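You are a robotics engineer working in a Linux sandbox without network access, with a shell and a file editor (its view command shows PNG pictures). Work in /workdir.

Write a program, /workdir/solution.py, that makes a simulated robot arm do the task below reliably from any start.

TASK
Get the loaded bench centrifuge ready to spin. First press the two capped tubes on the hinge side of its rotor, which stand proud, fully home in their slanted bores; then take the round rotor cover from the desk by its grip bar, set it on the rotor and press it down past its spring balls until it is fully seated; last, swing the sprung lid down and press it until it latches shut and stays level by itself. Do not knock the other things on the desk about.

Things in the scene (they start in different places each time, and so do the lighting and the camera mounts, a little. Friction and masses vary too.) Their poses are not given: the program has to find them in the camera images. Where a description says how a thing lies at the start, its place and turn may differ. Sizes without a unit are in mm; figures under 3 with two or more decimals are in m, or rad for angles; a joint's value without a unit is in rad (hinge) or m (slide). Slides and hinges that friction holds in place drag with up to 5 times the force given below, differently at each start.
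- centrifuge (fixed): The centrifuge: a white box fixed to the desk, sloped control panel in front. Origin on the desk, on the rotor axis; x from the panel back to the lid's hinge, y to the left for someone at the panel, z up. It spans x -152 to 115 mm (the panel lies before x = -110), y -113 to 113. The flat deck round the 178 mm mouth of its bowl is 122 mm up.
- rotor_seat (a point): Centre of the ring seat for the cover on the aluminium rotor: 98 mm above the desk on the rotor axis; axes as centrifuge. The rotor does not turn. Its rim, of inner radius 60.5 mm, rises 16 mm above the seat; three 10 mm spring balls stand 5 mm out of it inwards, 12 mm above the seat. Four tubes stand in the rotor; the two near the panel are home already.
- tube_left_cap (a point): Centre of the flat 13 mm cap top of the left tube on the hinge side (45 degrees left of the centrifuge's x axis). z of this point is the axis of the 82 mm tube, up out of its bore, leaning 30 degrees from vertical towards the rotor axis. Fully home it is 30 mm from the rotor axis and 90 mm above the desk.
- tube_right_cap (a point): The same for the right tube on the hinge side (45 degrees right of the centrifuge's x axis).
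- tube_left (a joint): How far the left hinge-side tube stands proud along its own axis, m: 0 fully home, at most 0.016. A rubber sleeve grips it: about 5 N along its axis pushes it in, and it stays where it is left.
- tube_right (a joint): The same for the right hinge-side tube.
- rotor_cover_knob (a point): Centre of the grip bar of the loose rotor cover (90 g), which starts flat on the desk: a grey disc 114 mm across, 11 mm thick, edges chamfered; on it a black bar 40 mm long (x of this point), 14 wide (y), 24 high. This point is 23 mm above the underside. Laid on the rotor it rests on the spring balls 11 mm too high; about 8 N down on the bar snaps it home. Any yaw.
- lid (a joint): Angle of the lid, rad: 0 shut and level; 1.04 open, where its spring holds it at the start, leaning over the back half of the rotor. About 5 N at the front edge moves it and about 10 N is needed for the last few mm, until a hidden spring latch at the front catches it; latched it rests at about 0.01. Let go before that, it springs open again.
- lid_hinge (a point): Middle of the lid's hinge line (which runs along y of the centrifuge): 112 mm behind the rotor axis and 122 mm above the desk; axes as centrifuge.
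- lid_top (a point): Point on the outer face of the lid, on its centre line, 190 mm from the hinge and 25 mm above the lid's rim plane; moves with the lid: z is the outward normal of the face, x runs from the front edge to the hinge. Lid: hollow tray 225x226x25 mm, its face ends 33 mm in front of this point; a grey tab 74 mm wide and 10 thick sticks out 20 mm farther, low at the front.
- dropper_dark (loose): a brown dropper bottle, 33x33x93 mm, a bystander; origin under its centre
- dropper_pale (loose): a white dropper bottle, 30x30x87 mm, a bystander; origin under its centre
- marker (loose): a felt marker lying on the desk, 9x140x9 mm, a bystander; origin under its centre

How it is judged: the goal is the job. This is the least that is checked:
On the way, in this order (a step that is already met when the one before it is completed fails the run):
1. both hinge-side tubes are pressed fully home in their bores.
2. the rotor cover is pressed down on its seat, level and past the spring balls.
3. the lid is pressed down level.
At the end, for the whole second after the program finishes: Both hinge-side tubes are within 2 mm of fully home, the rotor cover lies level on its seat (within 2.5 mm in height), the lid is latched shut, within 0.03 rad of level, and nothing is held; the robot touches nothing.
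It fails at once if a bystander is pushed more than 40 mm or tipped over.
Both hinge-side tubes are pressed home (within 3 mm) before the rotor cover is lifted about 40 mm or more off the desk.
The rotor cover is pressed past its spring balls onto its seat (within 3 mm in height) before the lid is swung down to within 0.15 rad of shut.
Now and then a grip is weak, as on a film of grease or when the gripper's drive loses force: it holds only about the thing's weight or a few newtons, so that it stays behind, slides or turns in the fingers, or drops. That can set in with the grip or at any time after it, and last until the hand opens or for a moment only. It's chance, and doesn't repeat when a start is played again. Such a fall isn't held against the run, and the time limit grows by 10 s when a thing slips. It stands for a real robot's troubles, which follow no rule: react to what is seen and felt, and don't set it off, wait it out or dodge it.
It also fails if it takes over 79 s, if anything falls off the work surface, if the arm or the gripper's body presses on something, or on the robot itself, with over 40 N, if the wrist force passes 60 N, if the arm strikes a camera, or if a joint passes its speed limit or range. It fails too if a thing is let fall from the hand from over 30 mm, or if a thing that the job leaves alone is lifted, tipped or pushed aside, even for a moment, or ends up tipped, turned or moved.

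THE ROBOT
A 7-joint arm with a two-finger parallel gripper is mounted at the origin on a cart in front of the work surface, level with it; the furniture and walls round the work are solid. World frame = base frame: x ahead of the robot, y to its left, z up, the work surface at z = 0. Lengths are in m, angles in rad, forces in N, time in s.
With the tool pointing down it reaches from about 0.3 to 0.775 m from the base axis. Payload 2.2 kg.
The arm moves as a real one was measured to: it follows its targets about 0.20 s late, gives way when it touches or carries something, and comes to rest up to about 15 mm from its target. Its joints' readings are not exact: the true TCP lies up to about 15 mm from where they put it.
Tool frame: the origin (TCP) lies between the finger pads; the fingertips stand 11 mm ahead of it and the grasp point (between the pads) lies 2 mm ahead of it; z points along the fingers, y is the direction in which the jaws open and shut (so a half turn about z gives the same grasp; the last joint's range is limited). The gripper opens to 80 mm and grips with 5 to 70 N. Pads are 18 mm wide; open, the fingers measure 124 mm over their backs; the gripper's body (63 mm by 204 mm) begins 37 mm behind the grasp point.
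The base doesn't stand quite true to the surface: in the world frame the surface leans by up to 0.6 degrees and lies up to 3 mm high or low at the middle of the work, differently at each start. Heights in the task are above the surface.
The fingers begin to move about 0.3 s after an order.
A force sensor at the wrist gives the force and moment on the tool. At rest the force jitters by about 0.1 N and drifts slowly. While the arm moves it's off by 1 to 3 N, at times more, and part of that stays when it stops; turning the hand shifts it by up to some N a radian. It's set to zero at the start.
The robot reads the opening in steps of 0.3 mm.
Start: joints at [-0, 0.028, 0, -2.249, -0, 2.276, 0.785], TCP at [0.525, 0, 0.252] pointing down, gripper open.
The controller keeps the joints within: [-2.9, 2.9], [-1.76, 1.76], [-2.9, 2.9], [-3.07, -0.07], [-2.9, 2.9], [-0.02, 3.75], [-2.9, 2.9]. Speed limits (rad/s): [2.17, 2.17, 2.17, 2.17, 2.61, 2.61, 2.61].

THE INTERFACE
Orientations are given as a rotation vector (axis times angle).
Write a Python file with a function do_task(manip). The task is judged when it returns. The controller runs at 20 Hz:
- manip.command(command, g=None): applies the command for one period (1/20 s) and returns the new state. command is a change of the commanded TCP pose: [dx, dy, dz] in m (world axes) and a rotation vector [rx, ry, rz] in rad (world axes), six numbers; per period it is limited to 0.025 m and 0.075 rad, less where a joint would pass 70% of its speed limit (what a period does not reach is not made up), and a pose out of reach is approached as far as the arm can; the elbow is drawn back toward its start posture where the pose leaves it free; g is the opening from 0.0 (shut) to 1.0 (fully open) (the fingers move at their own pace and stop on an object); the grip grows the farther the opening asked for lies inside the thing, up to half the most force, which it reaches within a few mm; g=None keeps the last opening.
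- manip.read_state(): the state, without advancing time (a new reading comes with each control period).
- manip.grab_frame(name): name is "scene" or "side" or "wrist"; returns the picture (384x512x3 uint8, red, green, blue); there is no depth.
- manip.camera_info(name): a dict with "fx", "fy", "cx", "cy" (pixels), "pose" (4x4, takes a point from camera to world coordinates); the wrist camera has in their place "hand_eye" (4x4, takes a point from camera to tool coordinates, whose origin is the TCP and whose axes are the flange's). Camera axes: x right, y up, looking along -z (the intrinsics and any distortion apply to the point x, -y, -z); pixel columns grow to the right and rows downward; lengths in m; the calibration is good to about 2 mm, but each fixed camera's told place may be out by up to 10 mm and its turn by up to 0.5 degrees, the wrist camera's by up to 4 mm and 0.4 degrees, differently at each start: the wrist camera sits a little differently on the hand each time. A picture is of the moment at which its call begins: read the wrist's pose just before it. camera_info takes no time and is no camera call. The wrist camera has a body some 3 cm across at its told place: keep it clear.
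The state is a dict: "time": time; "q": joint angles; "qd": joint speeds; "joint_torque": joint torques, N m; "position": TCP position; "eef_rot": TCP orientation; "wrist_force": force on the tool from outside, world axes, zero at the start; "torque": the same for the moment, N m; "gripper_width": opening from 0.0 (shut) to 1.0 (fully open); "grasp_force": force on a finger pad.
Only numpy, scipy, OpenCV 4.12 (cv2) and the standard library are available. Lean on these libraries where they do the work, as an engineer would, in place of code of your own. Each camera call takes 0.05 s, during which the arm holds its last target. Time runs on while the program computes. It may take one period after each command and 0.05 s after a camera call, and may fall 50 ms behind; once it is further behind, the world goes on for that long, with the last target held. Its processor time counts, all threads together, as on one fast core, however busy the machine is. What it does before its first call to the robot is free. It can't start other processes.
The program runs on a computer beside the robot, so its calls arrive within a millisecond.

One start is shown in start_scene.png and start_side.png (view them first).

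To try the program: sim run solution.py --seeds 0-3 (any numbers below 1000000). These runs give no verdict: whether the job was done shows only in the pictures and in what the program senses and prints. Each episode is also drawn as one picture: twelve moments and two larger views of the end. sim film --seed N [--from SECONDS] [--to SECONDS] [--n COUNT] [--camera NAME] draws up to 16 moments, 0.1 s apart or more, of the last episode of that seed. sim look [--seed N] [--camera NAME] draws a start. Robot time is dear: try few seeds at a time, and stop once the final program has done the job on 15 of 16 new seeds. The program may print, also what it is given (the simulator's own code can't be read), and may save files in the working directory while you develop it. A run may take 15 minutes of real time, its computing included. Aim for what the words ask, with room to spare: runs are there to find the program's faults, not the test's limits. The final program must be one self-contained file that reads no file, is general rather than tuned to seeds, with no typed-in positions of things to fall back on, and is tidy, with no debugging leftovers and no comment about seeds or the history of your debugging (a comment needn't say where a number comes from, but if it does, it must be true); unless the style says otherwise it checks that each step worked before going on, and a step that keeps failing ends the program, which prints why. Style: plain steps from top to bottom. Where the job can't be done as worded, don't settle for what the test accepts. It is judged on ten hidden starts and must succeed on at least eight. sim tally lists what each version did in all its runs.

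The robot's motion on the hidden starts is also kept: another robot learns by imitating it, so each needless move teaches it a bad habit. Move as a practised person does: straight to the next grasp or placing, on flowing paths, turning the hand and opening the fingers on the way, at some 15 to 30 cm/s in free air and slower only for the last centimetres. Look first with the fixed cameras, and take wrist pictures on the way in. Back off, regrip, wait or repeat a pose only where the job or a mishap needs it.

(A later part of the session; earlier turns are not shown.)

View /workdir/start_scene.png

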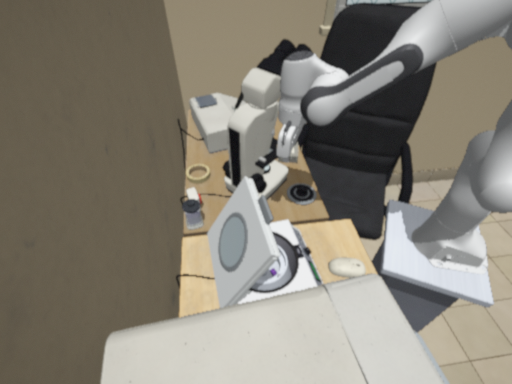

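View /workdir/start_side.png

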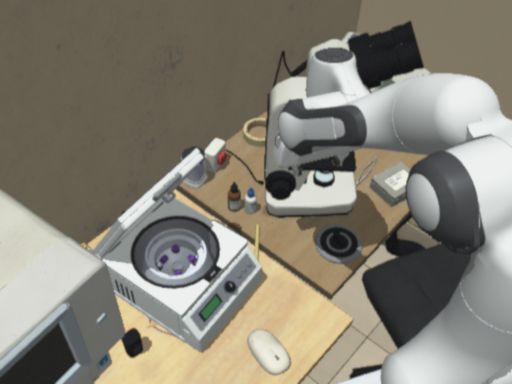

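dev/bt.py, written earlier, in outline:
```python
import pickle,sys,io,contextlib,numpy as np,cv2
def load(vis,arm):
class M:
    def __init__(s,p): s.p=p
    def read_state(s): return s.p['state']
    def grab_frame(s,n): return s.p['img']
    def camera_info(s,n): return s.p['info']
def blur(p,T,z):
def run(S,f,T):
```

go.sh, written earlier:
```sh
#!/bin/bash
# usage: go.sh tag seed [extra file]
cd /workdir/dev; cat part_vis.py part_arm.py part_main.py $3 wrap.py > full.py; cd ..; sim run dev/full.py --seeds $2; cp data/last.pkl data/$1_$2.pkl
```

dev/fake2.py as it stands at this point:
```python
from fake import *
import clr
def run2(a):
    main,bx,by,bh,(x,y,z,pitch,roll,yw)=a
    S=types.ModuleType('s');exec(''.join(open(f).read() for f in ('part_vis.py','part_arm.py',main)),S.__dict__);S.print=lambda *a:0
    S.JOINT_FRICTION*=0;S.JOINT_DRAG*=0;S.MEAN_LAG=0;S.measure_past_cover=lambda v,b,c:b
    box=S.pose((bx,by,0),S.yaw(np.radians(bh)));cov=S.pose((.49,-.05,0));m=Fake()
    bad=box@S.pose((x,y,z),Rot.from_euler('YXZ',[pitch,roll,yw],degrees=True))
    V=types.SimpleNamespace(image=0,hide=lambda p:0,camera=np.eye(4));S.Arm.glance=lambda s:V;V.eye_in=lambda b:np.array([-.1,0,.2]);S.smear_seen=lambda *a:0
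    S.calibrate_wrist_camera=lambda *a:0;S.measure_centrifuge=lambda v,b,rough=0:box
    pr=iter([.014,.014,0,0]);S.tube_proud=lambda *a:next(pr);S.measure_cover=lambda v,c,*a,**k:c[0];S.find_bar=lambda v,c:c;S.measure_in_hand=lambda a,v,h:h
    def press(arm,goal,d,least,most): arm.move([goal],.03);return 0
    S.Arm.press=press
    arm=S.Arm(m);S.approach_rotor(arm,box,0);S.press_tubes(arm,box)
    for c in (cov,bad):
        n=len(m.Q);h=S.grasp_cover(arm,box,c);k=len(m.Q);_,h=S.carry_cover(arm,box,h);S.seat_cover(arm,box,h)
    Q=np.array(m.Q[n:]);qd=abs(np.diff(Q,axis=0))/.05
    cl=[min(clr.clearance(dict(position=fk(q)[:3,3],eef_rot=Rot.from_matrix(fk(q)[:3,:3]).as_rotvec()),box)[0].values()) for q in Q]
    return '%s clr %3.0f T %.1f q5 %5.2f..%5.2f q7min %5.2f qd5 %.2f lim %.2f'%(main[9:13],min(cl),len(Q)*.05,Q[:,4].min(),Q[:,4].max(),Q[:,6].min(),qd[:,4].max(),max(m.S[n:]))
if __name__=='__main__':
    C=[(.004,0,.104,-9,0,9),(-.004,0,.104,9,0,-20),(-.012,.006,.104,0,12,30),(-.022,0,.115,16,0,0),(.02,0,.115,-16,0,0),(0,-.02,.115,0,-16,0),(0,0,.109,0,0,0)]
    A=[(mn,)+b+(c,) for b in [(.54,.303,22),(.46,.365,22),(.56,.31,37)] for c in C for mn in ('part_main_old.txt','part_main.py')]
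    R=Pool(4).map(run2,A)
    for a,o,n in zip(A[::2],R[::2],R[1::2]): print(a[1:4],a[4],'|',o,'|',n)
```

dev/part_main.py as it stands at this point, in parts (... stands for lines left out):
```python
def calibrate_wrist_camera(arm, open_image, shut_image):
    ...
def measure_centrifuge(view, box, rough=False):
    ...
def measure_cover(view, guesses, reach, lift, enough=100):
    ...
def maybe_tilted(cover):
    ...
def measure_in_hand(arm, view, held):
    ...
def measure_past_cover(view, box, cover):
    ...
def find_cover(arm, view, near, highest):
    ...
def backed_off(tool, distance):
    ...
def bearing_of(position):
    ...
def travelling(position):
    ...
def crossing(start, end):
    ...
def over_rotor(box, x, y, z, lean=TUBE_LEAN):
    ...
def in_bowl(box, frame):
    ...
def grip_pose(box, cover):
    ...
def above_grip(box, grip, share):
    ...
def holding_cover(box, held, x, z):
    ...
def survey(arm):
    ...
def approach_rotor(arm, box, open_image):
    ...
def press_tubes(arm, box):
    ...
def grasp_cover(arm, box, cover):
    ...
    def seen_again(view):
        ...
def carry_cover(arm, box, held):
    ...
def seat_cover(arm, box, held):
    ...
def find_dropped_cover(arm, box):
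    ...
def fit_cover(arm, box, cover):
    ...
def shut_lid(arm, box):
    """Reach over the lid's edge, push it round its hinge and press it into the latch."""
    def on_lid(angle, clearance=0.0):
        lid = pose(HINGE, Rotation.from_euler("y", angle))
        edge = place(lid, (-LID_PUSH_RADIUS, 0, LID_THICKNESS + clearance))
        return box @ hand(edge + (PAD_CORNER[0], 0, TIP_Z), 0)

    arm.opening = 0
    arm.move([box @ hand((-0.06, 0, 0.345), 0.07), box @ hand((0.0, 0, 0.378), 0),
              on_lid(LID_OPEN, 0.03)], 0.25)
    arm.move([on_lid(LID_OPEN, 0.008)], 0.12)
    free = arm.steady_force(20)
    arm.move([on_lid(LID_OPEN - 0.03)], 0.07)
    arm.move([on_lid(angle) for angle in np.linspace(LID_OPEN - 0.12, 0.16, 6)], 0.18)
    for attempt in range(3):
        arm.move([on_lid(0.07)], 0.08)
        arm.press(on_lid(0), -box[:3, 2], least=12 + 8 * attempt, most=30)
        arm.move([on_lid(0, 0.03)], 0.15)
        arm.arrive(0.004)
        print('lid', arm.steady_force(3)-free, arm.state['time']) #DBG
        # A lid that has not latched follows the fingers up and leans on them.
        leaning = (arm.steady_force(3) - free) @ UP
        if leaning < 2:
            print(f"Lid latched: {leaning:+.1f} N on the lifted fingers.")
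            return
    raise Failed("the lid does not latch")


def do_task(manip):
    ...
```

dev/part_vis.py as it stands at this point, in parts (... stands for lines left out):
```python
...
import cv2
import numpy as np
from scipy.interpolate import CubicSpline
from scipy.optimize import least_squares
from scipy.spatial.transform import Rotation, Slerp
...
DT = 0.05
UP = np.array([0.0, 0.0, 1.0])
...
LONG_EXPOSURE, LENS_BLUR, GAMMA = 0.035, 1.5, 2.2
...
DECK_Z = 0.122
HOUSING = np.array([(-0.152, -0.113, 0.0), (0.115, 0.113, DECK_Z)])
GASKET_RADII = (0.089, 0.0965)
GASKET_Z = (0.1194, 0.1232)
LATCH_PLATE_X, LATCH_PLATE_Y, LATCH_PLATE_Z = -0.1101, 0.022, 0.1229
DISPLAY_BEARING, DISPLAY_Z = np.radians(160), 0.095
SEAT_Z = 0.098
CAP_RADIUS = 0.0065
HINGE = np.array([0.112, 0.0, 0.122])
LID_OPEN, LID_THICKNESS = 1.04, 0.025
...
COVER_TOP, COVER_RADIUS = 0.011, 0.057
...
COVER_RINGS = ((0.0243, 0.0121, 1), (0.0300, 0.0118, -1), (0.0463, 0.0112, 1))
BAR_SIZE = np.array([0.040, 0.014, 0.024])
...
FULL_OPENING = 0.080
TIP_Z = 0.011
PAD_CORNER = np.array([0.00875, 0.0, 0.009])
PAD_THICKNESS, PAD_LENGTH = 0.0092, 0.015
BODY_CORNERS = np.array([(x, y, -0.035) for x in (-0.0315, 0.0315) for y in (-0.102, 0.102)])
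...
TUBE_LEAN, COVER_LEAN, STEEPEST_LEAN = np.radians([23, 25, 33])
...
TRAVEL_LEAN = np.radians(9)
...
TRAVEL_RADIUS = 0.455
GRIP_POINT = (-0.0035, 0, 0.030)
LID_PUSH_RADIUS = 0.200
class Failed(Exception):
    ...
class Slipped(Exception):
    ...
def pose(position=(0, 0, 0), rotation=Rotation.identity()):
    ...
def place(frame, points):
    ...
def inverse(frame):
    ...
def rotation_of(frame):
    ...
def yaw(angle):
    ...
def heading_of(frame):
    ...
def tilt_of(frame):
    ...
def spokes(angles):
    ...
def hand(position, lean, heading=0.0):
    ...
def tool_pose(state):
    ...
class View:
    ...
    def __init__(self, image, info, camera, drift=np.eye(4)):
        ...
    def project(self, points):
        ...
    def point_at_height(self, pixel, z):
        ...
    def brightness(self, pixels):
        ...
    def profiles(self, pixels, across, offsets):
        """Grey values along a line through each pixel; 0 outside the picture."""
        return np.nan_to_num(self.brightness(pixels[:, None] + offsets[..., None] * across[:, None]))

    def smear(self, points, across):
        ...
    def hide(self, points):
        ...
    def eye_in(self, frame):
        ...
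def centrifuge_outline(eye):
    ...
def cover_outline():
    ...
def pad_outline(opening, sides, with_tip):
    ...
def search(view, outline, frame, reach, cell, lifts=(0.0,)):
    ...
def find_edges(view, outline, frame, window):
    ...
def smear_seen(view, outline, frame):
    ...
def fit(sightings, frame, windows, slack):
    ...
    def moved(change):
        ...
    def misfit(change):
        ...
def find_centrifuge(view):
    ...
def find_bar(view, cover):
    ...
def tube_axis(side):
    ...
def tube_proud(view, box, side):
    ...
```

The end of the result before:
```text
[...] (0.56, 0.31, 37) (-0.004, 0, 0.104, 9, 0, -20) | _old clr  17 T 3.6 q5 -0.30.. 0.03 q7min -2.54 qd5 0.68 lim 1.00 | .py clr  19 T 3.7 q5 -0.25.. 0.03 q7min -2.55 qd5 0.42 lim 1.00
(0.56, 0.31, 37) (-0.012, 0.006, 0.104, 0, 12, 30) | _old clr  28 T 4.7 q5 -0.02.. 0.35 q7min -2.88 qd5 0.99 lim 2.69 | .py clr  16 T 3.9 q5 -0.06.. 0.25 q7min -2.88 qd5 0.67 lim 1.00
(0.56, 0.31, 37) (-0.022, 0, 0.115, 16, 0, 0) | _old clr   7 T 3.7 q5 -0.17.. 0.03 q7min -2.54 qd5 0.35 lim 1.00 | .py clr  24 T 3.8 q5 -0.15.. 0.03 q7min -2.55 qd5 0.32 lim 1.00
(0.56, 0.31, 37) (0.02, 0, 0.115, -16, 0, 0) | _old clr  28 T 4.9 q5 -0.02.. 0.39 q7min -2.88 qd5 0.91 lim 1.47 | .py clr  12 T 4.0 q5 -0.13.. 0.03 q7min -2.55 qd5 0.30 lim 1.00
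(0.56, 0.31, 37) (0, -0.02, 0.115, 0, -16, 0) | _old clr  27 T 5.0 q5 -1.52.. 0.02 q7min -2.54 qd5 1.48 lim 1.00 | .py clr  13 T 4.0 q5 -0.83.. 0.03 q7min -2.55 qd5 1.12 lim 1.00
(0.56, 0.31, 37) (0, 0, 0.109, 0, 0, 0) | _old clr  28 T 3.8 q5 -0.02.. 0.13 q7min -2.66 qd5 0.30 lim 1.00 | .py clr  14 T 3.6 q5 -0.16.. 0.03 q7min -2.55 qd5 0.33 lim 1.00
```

```bash
cd /workdir/dev && ./go.sh sF 7 hF.py && python3 plot.py ../data/sF_7.pkl 13 30
```

View /workdir/pics/plot.png

```text
seed 7: ran (27.78 s, 0.18 s of it while the program computed)
  peaks (forces smoothed over 0.04 s; joint_speed as a share of its limit): {'wrist_N': 32.73, 'joint_speed': 0.46}
  printed:
    cover [480.8 -24.7   2.3] [ 0.   -0.81 -0.14] 171
    he [0.2 1.3 2.4] 48
    box [502.4 318.2  10. ] [25.   -2.65  0.25] 71 eye [-192.  -19.  266.]
    exposure 0.0
    box [499.3 320.    7.9] [25.26 -1.95  0.61] 109 eye [-139.  -23.  237.]
    proud {-1: 13.6, 1: 10.3} 3.7333
      press end 5.33 f=16.5 short=0.7 [ 0.9 -1.2  0.7]
      press end 7.18 f=24.2 short=0.8 [-0.8  1.7  0.8]
    box [499.8 319.5   8.1] [25.2  -1.98  0.53] 110 eye [-142.  -25.  238.]
    proud {-1: 0.2, 1: 0.5} 8.1833
    Tubes home: left 0.5 mm, right 0.2 mm.
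    cover [483.6 -22.6   2.3] [-18.02  -2.13   1.17] 163
    bar -18.0
    cover [482.6 -22.7   3.1] [-18.02  -2.16   1.13] 154
    grasp 11.5333 [ 1.6 -1.8  2. ] 0.01364273291925466 34.99777793884277 [ 0.11  0.53 -0.03 -2.61  0.33  3.62 -2.28]
    cover [449.2 287.5 155.3] [26.62  3.92  0.76] 86
      tcp in cover [-0.3 -0.2 30.4] lean 25.1 gap 13.6
    past [-0.4  0.3  0. ] 62 eye [-146.  -30.  230.]
    HOOK 14.2333 [-0.0387 -0.0007  0.1725]
    The cover is not in the hand; looking for it.
    cover [486.6 301.4 114.4] [ -1.12   8.83 -14.39] 140
    cover [487.  301.4 114.8] [ 19.8   13.29 -10.28] 124
    bar 20.0
    cover [485.6 302.2 114.3] [ 19.8   13.31 -10.2 ] 130
    grasp 17.9833 [ 1.7  0.3 -0.4] 0.014572919254658385 1.639876551926136 [ 0.82  0.32 -0.33 -2.3  -1.03  3.   -1.25]
    cover [482.  301.6 114.5] [19.92 13.04 -9.95] 87
      tcp in cover [ 0.9 -0.1 31.1] lean 40.9 gap 13.6
    past [-2.   1.4 -2.9] 39 eye [-111.  -13.  179.]
      press end 20.48 f=28.4 short=2.7 [-0.3 -0.9 -0. ]
    box [499.9 319.7   8.3] [25.14 -1.99  0.63] 100 eye [-153.  -21.  250.]
    cover [498.  317.8 105.7] [25.12 -3.23  0.94] 131
    seated [ 0.8  0.2 97.4] 1.3 22.0333
    Cover seated: -0.6 mm, tilted 1.3 degrees.
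      press end 25.68 f=12.4 short=-0.8 [2.1 0.7 0.1]
    lid [0.0141 0.5908 0.4783] 26.3833
    Lid latched: +0.5 N on the lifted fingers.
seed 7 drawn, picture: /workdir/pics/film_32_7.png
1 run
```

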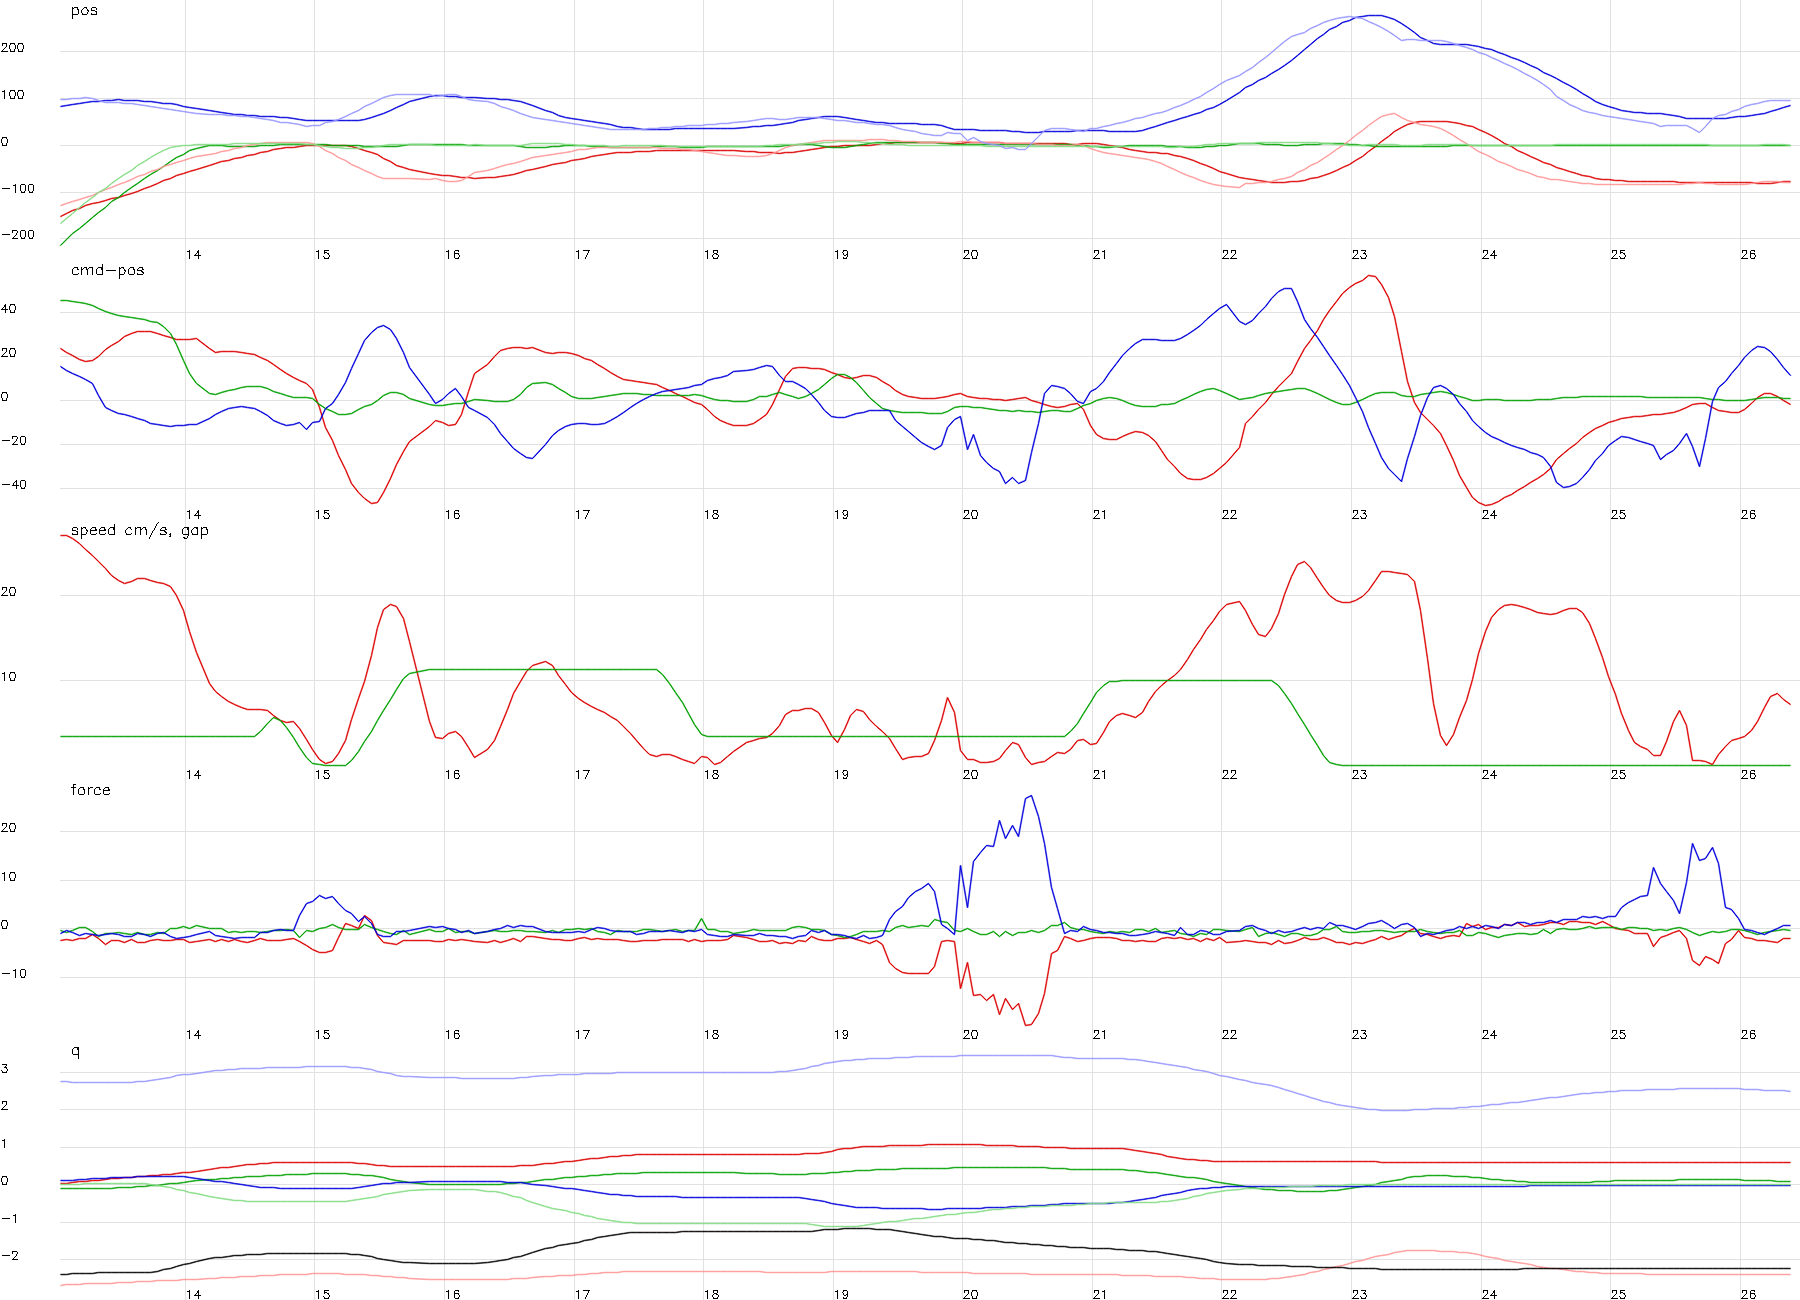

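```bash
cd /workdir/dev && python3 - <<'E'
from bt import *
np.set_printoptions(precision=1,suppress=True,floatmode='fixed',sign=' ',linewidth=200)
for f in ['c_0','d_1','d_10','e_2','sB_4','sF_5','sD_6','sF_7','f_100']:
    D=pickle.load(open(f'/workdir/data/{f}.pkl','rb')); box=dict(D['notes'])['box']
    P=np.array([(N.inverse(box)@N.tool_pose(s))[:3,3] for c,g,s in D['log']]);F=np.array([s['wrist_force'] for c,g,s in D['log']])
    k=P[:,2].argmax(); free=np.median(F[k-10:k+5],0)
    o=[]
    for z in (.25,.21,.19,.18,.17,.165,.162,.16,.158):
        i=k+np.argmax(P[k:,2]<z); o.append(F[i,2]-free[2])
    print(f,np.array(o),'min z %.1f'%(P[k:,2].min()*1000),'end %.1f'%(F[-3:,2].mean()-free[2]))
E
```

```text
c_0 [  1.6   2.2   2.1   2.4   6.1   5.0   4.3  24.4  24.4] min z 156.4 end -0.4
d_1 [  2.0   2.4   2.5   2.8   5.8   5.1   1.7   9.0  15.8] min z 156.9 end -0.5
d_10 [  1.4   1.9   3.1   3.1   5.5   4.1   4.2   4.2  16.4] min z 157.3 end -0.1
e_2 [  1.1   2.1   2.2   2.4   5.4   5.6   4.1   4.0  18.2] min z 156.3 end -0.2
sB_4 [-0.0  1.1  1.3  1.9  5.8  2.5  2.5 10.2 17.3] min z 157.1 end -0.3
sF_5 [  0.6   1.6   2.0   2.1   5.9   4.7   2.6  11.9  11.9] min z 156.9 end -0.5
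sD_6 [  0.6   1.3   1.8   1.9   5.3   4.6   3.1   3.1  15.5] min z 157.2 end -0.8
sF_7 [ 1.1  1.8  1.6  1.9  6.0  5.2  2.6  8.9  8.9] min z 156.7 end -0.1
f_100 [  1.0   1.6   2.1   2.1   6.0   5.4   3.8  16.9  16.9] min z 156.3 end -0.1
```

```bash
cd /workdir/dev && python3 - <<'E'
m=open('part_main.py').read()
i=m.index("        arm.press(on_lid(0), -box"); j=m.index('    raise Failed("the lid does not latch")')
m=m[:i]+'''        short = arm.press(on_lid(0), -box[:3, 2], least=18 + 6 * attempt, most=32)
        arm.move([on_lid(0, 0.03)], 0.15)
        arm.arrive(0.004)
        # A lid that has not latched follows the fingers up and leans on them with about 2 N.
        leaning = (arm.steady_force(3) - free) @ UP
        print('lid', arm.steady_force(3)-free, arm.state['time']) #DBG
        if short < 0.003 and leaning < 1:
            print(f"Lid latched: pressed to {1000 * short:+.1f} mm, {leaning:+.1f} N left on it.")
            return
        print("The lid has not latched; pressing again.")
'''+m[j:]
open('part_main.py','w').write(m)
E
cat > hG.py <<'E'

_press=Arm.press; _n=[0]
def _p(arm,goal,direction,least,most):
    _n[0]+=1
    if _n[0]==2:
        print('HOOK short tube'); arm.move([pose(-direction*0.001)@goal],0.03); arm.hold_until(lambda:False,0.2); return 0
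    if _n[0]==5:
        print('HOOK short lid'); arm.hold_until(lambda:False,0.4); return 0
    return _press(arm,goal,direction,least,most)
Arm.press=_p
E
./go.sh sG 8 hG.py
```

```text
seed 8: ran (29.03 s, 0.13 s of it while the program computed)
  peaks (forces smoothed over 0.04 s; joint_speed as a share of its limit): {'wrist_N': 38.58, 'joint_speed': 0.52}
  printed:
    cover [467.8 -83.2   3.8] [ 0.01 -0.47 -1.29] 172
    he [1.1 1.6 2.1] 48
    box [505.9 327.3   9.4] [32.89 -2.33  0.15] 58 eye [-206.  -35.  266.]
    exposure 0.007117393113338902
    box [502.  327.9   6. ] [32.9  -1.22  0.34] 115 eye [-143.  -26.  237.]
    proud {-1: 10.1, 1: 13.3} 3.8833
      press end 5.53 f=23.7 short=0.5 [ 1.3 -2.1  1. ]
    HOOK short tube
    box [502.1 327.4   5.9] [32.85 -1.2   0.27] 106 eye [-141.  -24.  235.]
    proud {-1: -0.2, 1: 11.4} 7.9833
      press end 10.88 f=32.7 short=-0.1 [0.1 1.1 0.6]
    box [502.3 327.5   5.9] [32.83 -1.24  0.29] 113 eye [-142.  -22.  238.]
    proud {-1: -0.2, 1: -0.3} 11.8833
    Tubes home: left -0.3 mm, right -0.2 mm.
    cover [472.2 -81.6   3.1] [-17.99  -1.72   0.36] 169
    bar -18.0
    cover [471.2 -81.3   4.2] [-17.99  -1.72   0.54] 165
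    grasp 15.3333 [ 1.8 -0.2  0.6] 0.014572919254658385 0.8363824022478262 [-0.09  0.52 -0.01 -2.64  0.18  3.63 -2.32]
    cover [457.1 284.  158. ] [34.19  5.05  0.43] 85
      tcp in cover [-0.3 -0.2 29.3] lean 25.1 gap 13.6
    past [-0.  -0.2  0.2] 44 eye [-150.  -35.  234.]
      press end 20.23 f=24.5 short=-0.9 [-0.5 -1.9 -0. ]
    box [502.5 327.5   6. ] [32.82 -1.17  0.3 ] 107 eye [-149.  -24.  257.]
    cover [501.4 326.1 103.4] [32.81 -2.11  0.57] 157
    seated [ 0.3 -0.  97.4] 1.0 21.5833
    Cover seated: -0.6 mm, tilted 1.0 degrees.
    HOOK short lid
    lid [4.0417 0.8804 2.8867] 25.2833
    The lid has not latched; pressing again.
      press end 26.68 f=26.0 short=-2.5 [6.8 3.  0.1]
    lid [ 0.4988  0.4087 -0.1892] 27.6333
    Lid latched: pressed to -2.5 mm, -0.2 N left on it.
seed 8 drawn, picture: /workdir/pics/film_33_8.png
1 run
```

```bash
cd /workdir/dev && cat part_vis.py part_arm.py part_main.py | grep -v '#DBG' > /workdir/solution.py && cd .. && awk 'length>100{print FILENAME": "FNR": "length}' solution.py; sed -n 1,70p solution.py; sed -n '/^# -* looking/,$p' solution.py
```

```text
solution.py: 137: 101
"""Ready the bench centrifuge: press two tubes home, seat the rotor cover, latch the lid.

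The side camera finds the centrifuge roughly.  Everything precise is measured with the wrist
camera on the way in, by fitting the things' black outlines, so that errors in the joint
readings drop out.  Poses are 4x4 matrices; lengths are in m, angles in rad, forces in N.
"""
import cv2
import numpy as np
from scipy.interpolate import CubicSpline
from scipy.optimize import least_squares
from scipy.spatial.transform import Rotation, Slerp

cv2.setNumThreads(1)

DT = 0.05
UP = np.array([0.0, 0.0, 1.0])

# Wrist camera: exposure in dim light (s), width of a still edge (pixels), tone curve.
LONG_EXPOSURE, LENS_BLUR, GAMMA = 0.035, 1.5, 2.2

# Centrifuge, in its own frame.
DECK_Z = 0.122
HOUSING = np.array([(-0.152, -0.113, 0.0), (0.115, 0.113, DECK_Z)])
GASKET_RADII = (0.089, 0.0965)
GASKET_Z = (0.1194, 0.1232)
LATCH_PLATE_X, LATCH_PLATE_Y, LATCH_PLATE_Z = -0.1101, 0.022, 0.1229
DISPLAY_BEARING, DISPLAY_Z = np.radians(160), 0.095
SEAT_Z = 0.098
CAP_RADIUS = 0.0065
HINGE = np.array([0.112, 0.0, 0.122])
LID_OPEN, LID_THICKNESS = 1.04, 0.025

# Cover, in its own frame: origin under the centre, x along the bar.
COVER_TOP, COVER_RADIUS = 0.011, 0.057
# Edges of its black rings: radius, height, and whether the bright side is outwards.
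COVER_RINGS = ((0.0243, 0.0121, 1), (0.0300, 0.0118, -1), (0.0463, 0.0112, 1))
BAR_SIZE = np.array([0.040, 0.014, 0.024])

# Gripper, in the tool frame.
FULL_OPENING = 0.080
TIP_Z = 0.011
PAD_CORNER = np.array([0.00875, 0.0, 0.009])
PAD_THICKNESS, PAD_LENGTH = 0.0092, 0.015
BODY_CORNERS = np.array([(x, y, -0.035) for x in (-0.0315, 0.0315) for y in (-0.102, 0.102)])

# The hand leans back under the open lid: enough for the wrist to clear the lid's latch hook,
# and at the tubes little enough for the gripper's body to clear the deck.
TUBE_LEAN, COVER_LEAN, STEEPEST_LEAN = np.radians([23, 25, 33])
# On the way it stays more upright: leaning that far, high up, the arm is at a singularity.
TRAVEL_LEAN = np.radians(9)
# It travels at about this distance from the base, short of the tall things on the desk.
TRAVEL_RADIUS = 0.455
GRIP_POINT = (-0.0035, 0, 0.030)
LID_PUSH_RADIUS = 0.200


class Failed(Exception):
    """A step did not work, and trying again did not help."""


class Slipped(Exception):
    """The cover is no longer between the fingers."""


# ---------------------------------------------------------------- geometry

def pose(position=(0, 0, 0), rotation=Rotation.identity()):
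    matrix = np.eye(4)
    matrix[:3, :3], matrix[:3, 3] = rotation.as_matrix(), position
    return matrix
# ---------------------------------------------------------------- looking

def calibrate_wrist_camera(arm, open_image, shut_image):
    """Correct the camera's told place from where it sees the pads, open and shut."""
    info = arm.manip.camera_info("wrist")
    nominal = pose(PAD_CORNER, Rotation.from_euler("y", -np.pi / 2))
    sightings = [(View(open_image, info, arm.hand_eye), pad_outline(FULL_OPENING, [-1], True)),
                 (View(shut_image, info, arm.hand_eye), pad_outline(arm.gap, [-1, 1], False))]
    guesses = [search(*sightings[0], nominal, 0.009, 0.0005, [depth])[0]
               for depth in (-0.003, 0, 0.003)]
    pads, support = max((fit(sightings, guess, (9, 4, 2), [0.004] * 3 + [1e-6] * 3)
                         for guess in guesses), key=lambda result: result[1])
    shift = nominal[:3, 3] - pads[:3, 3]
    if support >= 36 and np.linalg.norm(shift) < 0.008:
        arm.hand_eye = pose(shift) @ arm.hand_eye


def measure_centrifuge(view, box, rough=False):
    """The centrifuge's pose from a wrist picture and an earlier, maybe rough, estimate."""
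    outline = centrifuge_outline(view.eye_in(box))
    if rough:
        box, _ = search(view, outline, box, 0.05, 0.002, np.linspace(-0.024, 0.024, 9))
        box, _ = fit([(view, outline)], box, (12, 6), [0.01] * 3 + [0.04] * 3)
    box, support = fit([(view, outline)], box, (12, 5, 2), [0.003] * 3 + [0.005] * 3)
    if support < 35:
        raise Failed("the wrist camera cannot make out the centrifuge's bowl")
    return box


def measure_cover(view, guesses, reach, lift, enough=100):
    """The cover's pose near one of the guesses, or None if it is not there."""
    outline, best, best_support = cover_outline(), None, enough - 1
    for guess in guesses:
        cover, _ = search(view, outline, guess, reach, 0.002, np.linspace(-lift, lift, 5))
        cover, support = fit([(view, outline)], cover, (12, 8, 4, 2), [0.01] * 3 + [0.1, 0.1, 1e-6])
        if support > best_support:
            best, best_support = cover, support
        if support > 1.25 * enough:
            break
    return best


def maybe_tilted(cover):
    """Guesses for a cover that may be lying askew."""
    return [cover] + [cover @ pose(rotation=Rotation.from_rotvec(0.25 * axis))
                      for axis in spokes(np.arange(6) * np.pi / 3)]


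def measure_in_hand(arm, view, held):
    """The held cover's pose in the tool frame; it may have slid or swung between the pads."""
    tool = view.camera @ inverse(arm.hand_eye)
    guesses = [tool @ pose(rotation=Rotation.from_euler("y", swing)) @ held
               for swing in (0, 0.2, -0.2, 0.4, -0.4)]
    cover = measure_cover(view, guesses, 0.016, 0.009, enough=50)
    return held if cover is None else inverse(tool) @ cover


def measure_past_cover(view, box, cover):
    """Update the centrifuge's place from what shows of it beside the held cover."""
    edge = (COVER_RADIUS + 0.002) * spokes(np.radians(np.arange(0, 360, 15.0)))
    view.hide(place(cover, np.vstack([edge, edge + COVER_TOP * UP])))
    update, support = fit([(view, centrifuge_outline(view.eye_in(box)))], box, (12, 5, 2),
                          [0.002] * 3 + [0.001] * 3)
    trusted = support >= 20 and np.linalg.norm(difference(update, box)[:3]) < 0.006
    return update if trusted else box


def find_cover(arm, view, near, highest):
    """The cover's pose from a wrist picture or, failing that, roughly from the side camera."""
    desk, outline = pose(near * (1, 1, 0)), cover_outline()
    cover, _ = search(view, outline, desk, 0.15, 0.002, np.arange(-0.012, highest, 0.012))
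    cover = measure_cover(view, maybe_tilted(cover), 0.04, 0.024)
    if cover is None:
        view = arm.look("side")
        cover, contrast = search(view, outline, desk, 0.35, 0.0025)
        if contrast < 0.2:
            raise Failed("the rotor cover is not in sight, or not lying bar up")
    return find_bar(view, cover)


# ---------------------------------------------------------------- poses of the hand

def backed_off(tool, distance):
    return tool @ pose((0, 0, -distance))


def bearing_of(position):
    return np.arctan2(position[1], position[0])


def travelling(position):
    return hand(position, TRAVEL_LEAN, bearing_of(position))


def crossing(start, end):
    """The waypoint, if one is needed, that keeps a long way high enough for the deck."""
    x, y, _ = (start[:3, 3] + end[:3, 3]) / 2
    far = np.linalg.norm(start[:2, 3] - end[:2, 3]) > 0.14
    return [travelling((x, y, 0.19))] if far else []


def over_rotor(box, x, y, z, lean=TUBE_LEAN):
    """Tool pose in the centrifuge's frame, leaning only as far as the lid overhead requires."""
    return box @ hand((x, y, z), np.interp(x, (-0.10, -0.025), (TRAVEL_LEAN, lean)))


def in_bowl(box, frame):
    return np.linalg.norm(frame[:2, 3] - box[:2, 3]) < 0.06


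def grip_pose(box, cover):
    """Tool pose on the bar, turned no farther than the wrist or the lid allow.

    The closing jaws turn the bar through whatever is left, and slide it towards the camera.
    """
    if in_bowl(box, cover):
        # The lid overhead sets the hand's lean, however the cover may be tilted.
        _, _, normal, centre = (inverse(box) @ cover)[0]
        lean = np.interp(centre, (0, 0.02), (COVER_LEAN, STEEPEST_LEAN)) + np.arcsin(normal)
        best, play = heading_of(box), (-0.1, 0.1)
    else:
        best, play, lean = bearing_of(cover[:, 3]), (-0.3, 0.2), COVER_LEAN
    off = (heading_of(cover) - best + np.pi / 2) % np.pi - np.pi / 2
    turn = yaw(best + np.clip(off, *play) - heading_of(cover))
    slide = 0.008 * abs(off - np.clip(off, *play))
    return cover @ pose(rotation=turn) @ hand(np.subtract(GRIP_POINT, (slide, 0, 0)), lean)


def above_grip(box, grip, share):
    """A pose on the way between the grip (share 0) and free travel above it (share 1).

    The hand turns to the bar only low down, where the arm is clear of its singularity.
    """
    if in_bowl(box, grip):
        top = over_rotor(box, -0.075, 0, 0.21)
    else:
        draw_in = np.clip(1 - TRAVEL_RADIUS / np.linalg.norm(grip[:2, 3]), 0.02, 0.14)
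        top = travelling(grip[:3, 3] * (1 - draw_in, 1 - draw_in, 1) + 0.11 * UP)
    turn = np.angle(np.exp(1j * (heading_of(top) - heading_of(grip)))) * UP
    in_line = displaced(grip, np.r_[0, 0, 0, turn])
    between = displaced(in_line, share * difference(top, in_line))
    return displaced(between, np.r_[0, 0, 0, -turn * max(0, 1 - share / 0.6)])


def holding_cover(box, held, x, z):
    """Tool pose that holds the cover on the centre line, as level as the hand's lean allows."""
    level = np.arctan2(-held[0, 2], -held[2, 2])
    lean = np.clip(level, TUBE_LEAN, STEEPEST_LEAN)
    droop = COVER_RADIUS * np.sin(abs(level - lean)) if z > SEAT_Z else 0
    return box @ hand((x, 0, z + droop), lean) @ pose(-held[:3, 3])


# ---------------------------------------------------------------- the steps

def survey(arm):
    """Find the centrifuge and the cover before moving."""
    side, wrist = arm.look("side"), arm.glance()
    return find_centrifuge(side), find_cover(arm, wrist, arm.tool[:3, 3], 0.02), wrist.image


def approach_rotor(arm, box, open_image):
    """Swing round the open lid, turning the wrist camera to the front, where it has room."""
    arm.opening = 0
    turn = heading_of(box) + np.pi
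    arm.move([hand(place(box, (-0.14, -0.11, 0.19)), 0.05, 0.64 * turn - np.pi),
              over_rotor(box, -0.10, -0.015, 0.20), over_rotor(box, -0.055, 0, 0.195)], 0.16)
    view = arm.glance()
    calibrate_wrist_camera(arm, open_image, view.image)
    view.camera = arm.tool @ arm.hand_eye
    box = measure_centrifuge(view, box, rough=True)
    arm.exposure *= smear_seen(view, centrifuge_outline(view.eye_in(box)), box)
    arm.move([over_rotor(box, -0.03, -0.003, 0.175), over_rotor(box, -0.011, -0.006, 0.145)], 0.14)
    return box


def press_tubes(arm, box):
    """Push each tube down its bore with the shut fingertips; a picture checks the result."""
    for attempt in range(4):
        view = arm.glance()
        box = measure_centrifuge(view, box)
        proud = {side: tube_proud(view, box, side) for side in (-1, 1)}
        if max(proud.values()) < 0.0015:
            print(f"Tubes home: left {1000 * proud[1]:.1f} mm, right {1000 * proud[-1]:.1f} mm.")
            return box
        if attempt == 3:
            raise Failed("a tube will not go home")
        way_in = [over_rotor(box, -0.03, 0, 0.17)] if attempt else []
        for side in [side for side in proud if proud[side] >= 0.0015]:
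            home, axis = tube_axis(side)
            # The tips meet the cap's high outer edge; aiming inwards keeps them off the seat.
            tips = home + 0.0025 * axis + (-0.001, -side * 0.0025, 0)
            at_home = backed_off(box @ hand(tips, TUBE_LEAN), TIP_Z)
            out = box[:3, :3] @ axis
            arm.move(way_in + [pose(out * (proud[side] + 0.014)) @ at_home], 0.11)
            arm.move([pose(out * (proud[side] + 0.005)) @ at_home], 0.05)
            arm.press(at_home, -out, least=32 if attempt else 12, most=34)
            way_in = [over_rotor(box, -0.002, side * 0.012, 0.125)]
        arm.move(way_in, 0.13)
        arm.move([over_rotor(box, -0.038, 0.004, 0.172), over_rotor(box, -0.075, -0.012, 0.195),
                  over_rotor(box, -0.095, -0.05, 0.20)], 0.2)


def grasp_cover(arm, box, cover):
    """Come down on the bar, with two pictures on the way, and close on it."""
    def seen_again(view):
        update = measure_cover(view, maybe_tilted(cover), 0.04, 0.016, enough=80)
        if update is None:
            raise Slipped
        return update

    arm.opening = 0.045
    grip = grip_pose(box, cover)
    top = above_grip(box, grip, 1)
    arm.move(crossing(arm.target, top) + [top, above_grip(box, grip, 0.6)], 0.24)
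    view = arm.glance()
    cover = find_bar(view, seen_again(view))
    body = place(inverse(box) @ grip_pose(box, cover), BODY_CORNERS)
    if not in_bowl(box, cover) and np.all((body > HOUSING[0]) & (body < HOUSING[1]), 1).any():
        raise Failed("the cover lies too close to the centrifuge for the hand to take it")
    arm.move([above_grip(box, grip_pose(box, cover), 0.2)], 0.13)
    cover = seen_again(arm.glance())
    grip = grip_pose(box, cover)
    arm.move([grip], 0.06)
    arm.arrive(0.008)
    arm.opening = 0
    if not arm.hold_until(lambda: arm.state["grasp_force"] > 0.3 and arm.gap < 0.017, 1.5) \
            and not 0.010 < arm.gap < 0.030:
        raise Slipped
    arm.holding = True
    return inverse(arm.tool) @ cover


def carry_cover(arm, box, held):
    """Bring the cover over the rotor, measuring it and the bowl once more on the way."""
    grip = arm.target
    if in_bowl(box, grip):
        arm.move([backed_off(grip, 0.015)], 0.06)
    else:
        arm.move([above_grip(box, grip, 0.3)], 0.14)
        top, front = above_grip(box, grip, 0.9), over_rotor(box, -0.085, -0.055, 0.195, COVER_LEAN)
        arm.move([above_grip(box, grip, 0.6), top] + crossing(top, front)
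                 + [front, over_rotor(box, -0.05, -0.008, 0.18, COVER_LEAN)], 0.22)
        arm.move([holding_cover(box, held, -0.02, 0.133)], 0.1)
    view = arm.glance()
    held = measure_in_hand(arm, view, held)
    box = measure_past_cover(view, box, view.camera @ inverse(arm.hand_eye) @ held)
    arm.move([holding_cover(box, held, -0.003, 0.124), holding_cover(box, held, 0, 0.118)], 0.06)
    return box, held


def seat_cover(arm, box, held):
    """Press the cover past the spring balls, let go and draw back."""
    arm.press(holding_cover(box, held, 0, SEAT_Z), -box[:3, 2], least=22, most=32)
    arm.holding = False
    arm.opening = 0.04
    arm.hold_until(lambda: arm.gap > 0.018, 1.0)
    arm.move([over_rotor(box, -0.022, 0, 0.157, COVER_LEAN)], 0.13)
    arm.move([over_rotor(box, -0.065, 0, 0.21), over_rotor(box, -0.078, 0, 0.27)], 0.2)


def find_dropped_cover(arm, box):
    """Look down from above the place where the hand lost the cover."""
    lost = arm.tool[:3, 3]
    x, y, _ = place(inverse(box), lost)
    arm.opening = 0.045
    lookout = over_rotor(box, min(x - 0.02, -0.06), y, 0.20)
    arm.move([lookout if y > -0.1 else travelling(lookout[:3, 3])], 0.2)
    arm.arrive(0.015)
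    return find_cover(arm, arm.glance(), lost, 0.14)


def fit_cover(arm, box, cover):
    """Fetch the cover and seat it; if it slips or does not sit right, take it again."""
    for _ in range(4):
        try:
            held = grasp_cover(arm, box, cover)
            box, held = carry_cover(arm, box, held)
            seat_cover(arm, box, held)
        except Slipped:
            print("The cover is not in the hand; looking for it.")
            cover = find_dropped_cover(arm, box)
            continue
        view = arm.glance()
        box = measure_centrifuge(view, box)
        cover = measure_cover(view, maybe_tilted(box @ pose((0, 0, SEAT_Z + 0.008))), 0.04, 0.016)
        if cover is None:
            print("The cover is not on the rotor; looking for it.")
            cover = find_dropped_cover(arm, box)
            continue
        on_rotor = inverse(box) @ cover
        height, tilt = on_rotor[2, 3] - SEAT_Z, tilt_of(on_rotor)
        if height < 0.0025 and tilt < 0.04:
            print(f"Cover seated: {1000 * height:+.1f} mm, tilted {np.degrees(tilt):.1f} degrees.")
            return box
        print("The cover is not seated; taking it again.")
        cover = find_bar(view, cover)
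    raise Failed("the cover could not be seated")


def shut_lid(arm, box):
    """Reach over the lid's edge, push it round its hinge and press it into the latch."""
    def on_lid(angle, clearance=0.0):
        lid = pose(HINGE, Rotation.from_euler("y", angle))
        edge = place(lid, (-LID_PUSH_RADIUS, 0, LID_THICKNESS + clearance))
        return box @ hand(edge + (PAD_CORNER[0], 0, TIP_Z), 0)

    arm.opening = 0
    arm.move([box @ hand((-0.06, 0, 0.345), 0.07), box @ hand((0.0, 0, 0.378), 0),
              on_lid(LID_OPEN, 0.03)], 0.25)
    arm.move([on_lid(LID_OPEN, 0.008)], 0.12)
    free = arm.steady_force(20)
    arm.move([on_lid(LID_OPEN - 0.03)], 0.07)
    arm.move([on_lid(angle) for angle in np.linspace(LID_OPEN - 0.12, 0.16, 6)], 0.18)
    for attempt in range(3):
        arm.move([on_lid(0.07)], 0.08)
        short = arm.press(on_lid(0), -box[:3, 2], least=18 + 6 * attempt, most=32)
        arm.move([on_lid(0, 0.03)], 0.15)
        arm.arrive(0.004)
        # A lid that has not latched follows the fingers up and leans on them with about 2 N.
        leaning = (arm.steady_force(3) - free) @ UP
        if short < 0.003 and leaning < 1:
            print(f"Lid latched: pressed to {1000 * short:+.1f} mm, {leaning:+.1f} N left on it.")
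            return
        print("The lid has not latched; pressing again.")
    raise Failed("the lid does not latch")


def do_task(manip):
    arm = Arm(manip)
    try:
        box, cover, open_image = survey(arm)
        box = approach_rotor(arm, box, open_image)
        box = press_tubes(arm, box)
        box = fit_cover(arm, box, cover)
        shut_lid(arm, box)
    except Failed as reason:
        print("Stopped:", reason)
```

```bash
cd /workdir/dev && python3 - <<'E'
v=open('part_vis.py').read()
v=v.replace('''        return np.nan_to_num(self.brightness(pixels[:, None] + offsets[..., None] * across[:, None]))
''','''        lines = pixels[:, None] + offsets[..., None] * across[:, None]
        return np.nan_to_num(self.brightness(lines))
''')
open('part_vis.py','w').write(v)
m=open('part_main.py').read()
m=m.replace("tilt < 0.04","tilt < 0.05")
m=m.replace('''        _, _, normal, centre = (inverse(box) @ cover)[0]
        lean = np.interp(centre, (0, 0.02), (COVER_LEAN, STEEPEST_LEAN)) + np.arcsin(normal)
''','''        normal_x, centre_x = (inverse(box) @ cover)[0, 2:]
        lean = np.interp(centre_x, (0, 0.02), (COVER_LEAN, STEEPEST_LEAN)) + np.arcsin(normal_x)
''')
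open('part_main.py','w').write(m)
E
cat part_vis.py part_arm.py part_main.py | grep -v '#DBG' > /workdir/solution.py; cd ..; awk 'length>100' solution.py; sim run solution.py --seeds 200-203
```

```text
seed 200: ran (24.64 s, 0.14 s of it while the program computed)
  peaks (forces smoothed over 0.04 s; joint_speed as a share of its limit): {'wrist_N': 33.56, 'joint_speed': 0.46}
  printed:
    Tubes home: left 0.4 mm, right 0.1 mm.
    Cover seated: -0.5 mm, tilted 0.8 degrees.
    Lid latched: pressed to -0.6 mm, -0.7 N left on it.
seed 201: ran (23.38 s, 0.13 s of it while the program computed)
  peaks (forces smoothed over 0.04 s; joint_speed as a share of its limit): {'wrist_N': 27.58, 'joint_speed': 0.51}
  printed:
    Tubes home: left 0.5 mm, right 0.1 mm.
    Cover seated: -0.5 mm, tilted 0.7 degrees.
    Lid latched: pressed to -2.2 mm, -0.1 N left on it.
seed 202: ran (23.83 s, 0.08 s of it while the program computed)
  peaks (forces smoothed over 0.04 s; joint_speed as a share of its limit): {'wrist_N': 26.84, 'joint_speed': 0.46}
  printed:
    Tubes home: left 0.2 mm, right 0.2 mm.
    Cover seated: -0.4 mm, tilted 0.7 degrees.
    Lid latched: pressed to -1.4 mm, -0.3 N left on it.
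seed 203: ran (23.58 s, 0.13 s of it while the program computed)
  peaks (forces smoothed over 0.04 s; joint_speed as a share of its limit): {'wrist_N': 28.38, 'joint_speed': 0.47}
  printed:
    Tubes home: left 0.5 mm, right -0.0 mm.
    Cover seated: -0.5 mm, tilted 0.7 degrees.
    Lid latched: pressed to -1.5 mm, -0.0 N left on it.
seed 200 drawn, picture: /workdir/pics/film_37_200.png
seed 201 drawn, picture: /workdir/pics/film_37_201.png
seed 202 drawn, picture: /workdir/pics/film_37_202.png
seed 203 drawn, picture: /workdir/pics/film_37_203.png
4 run
```

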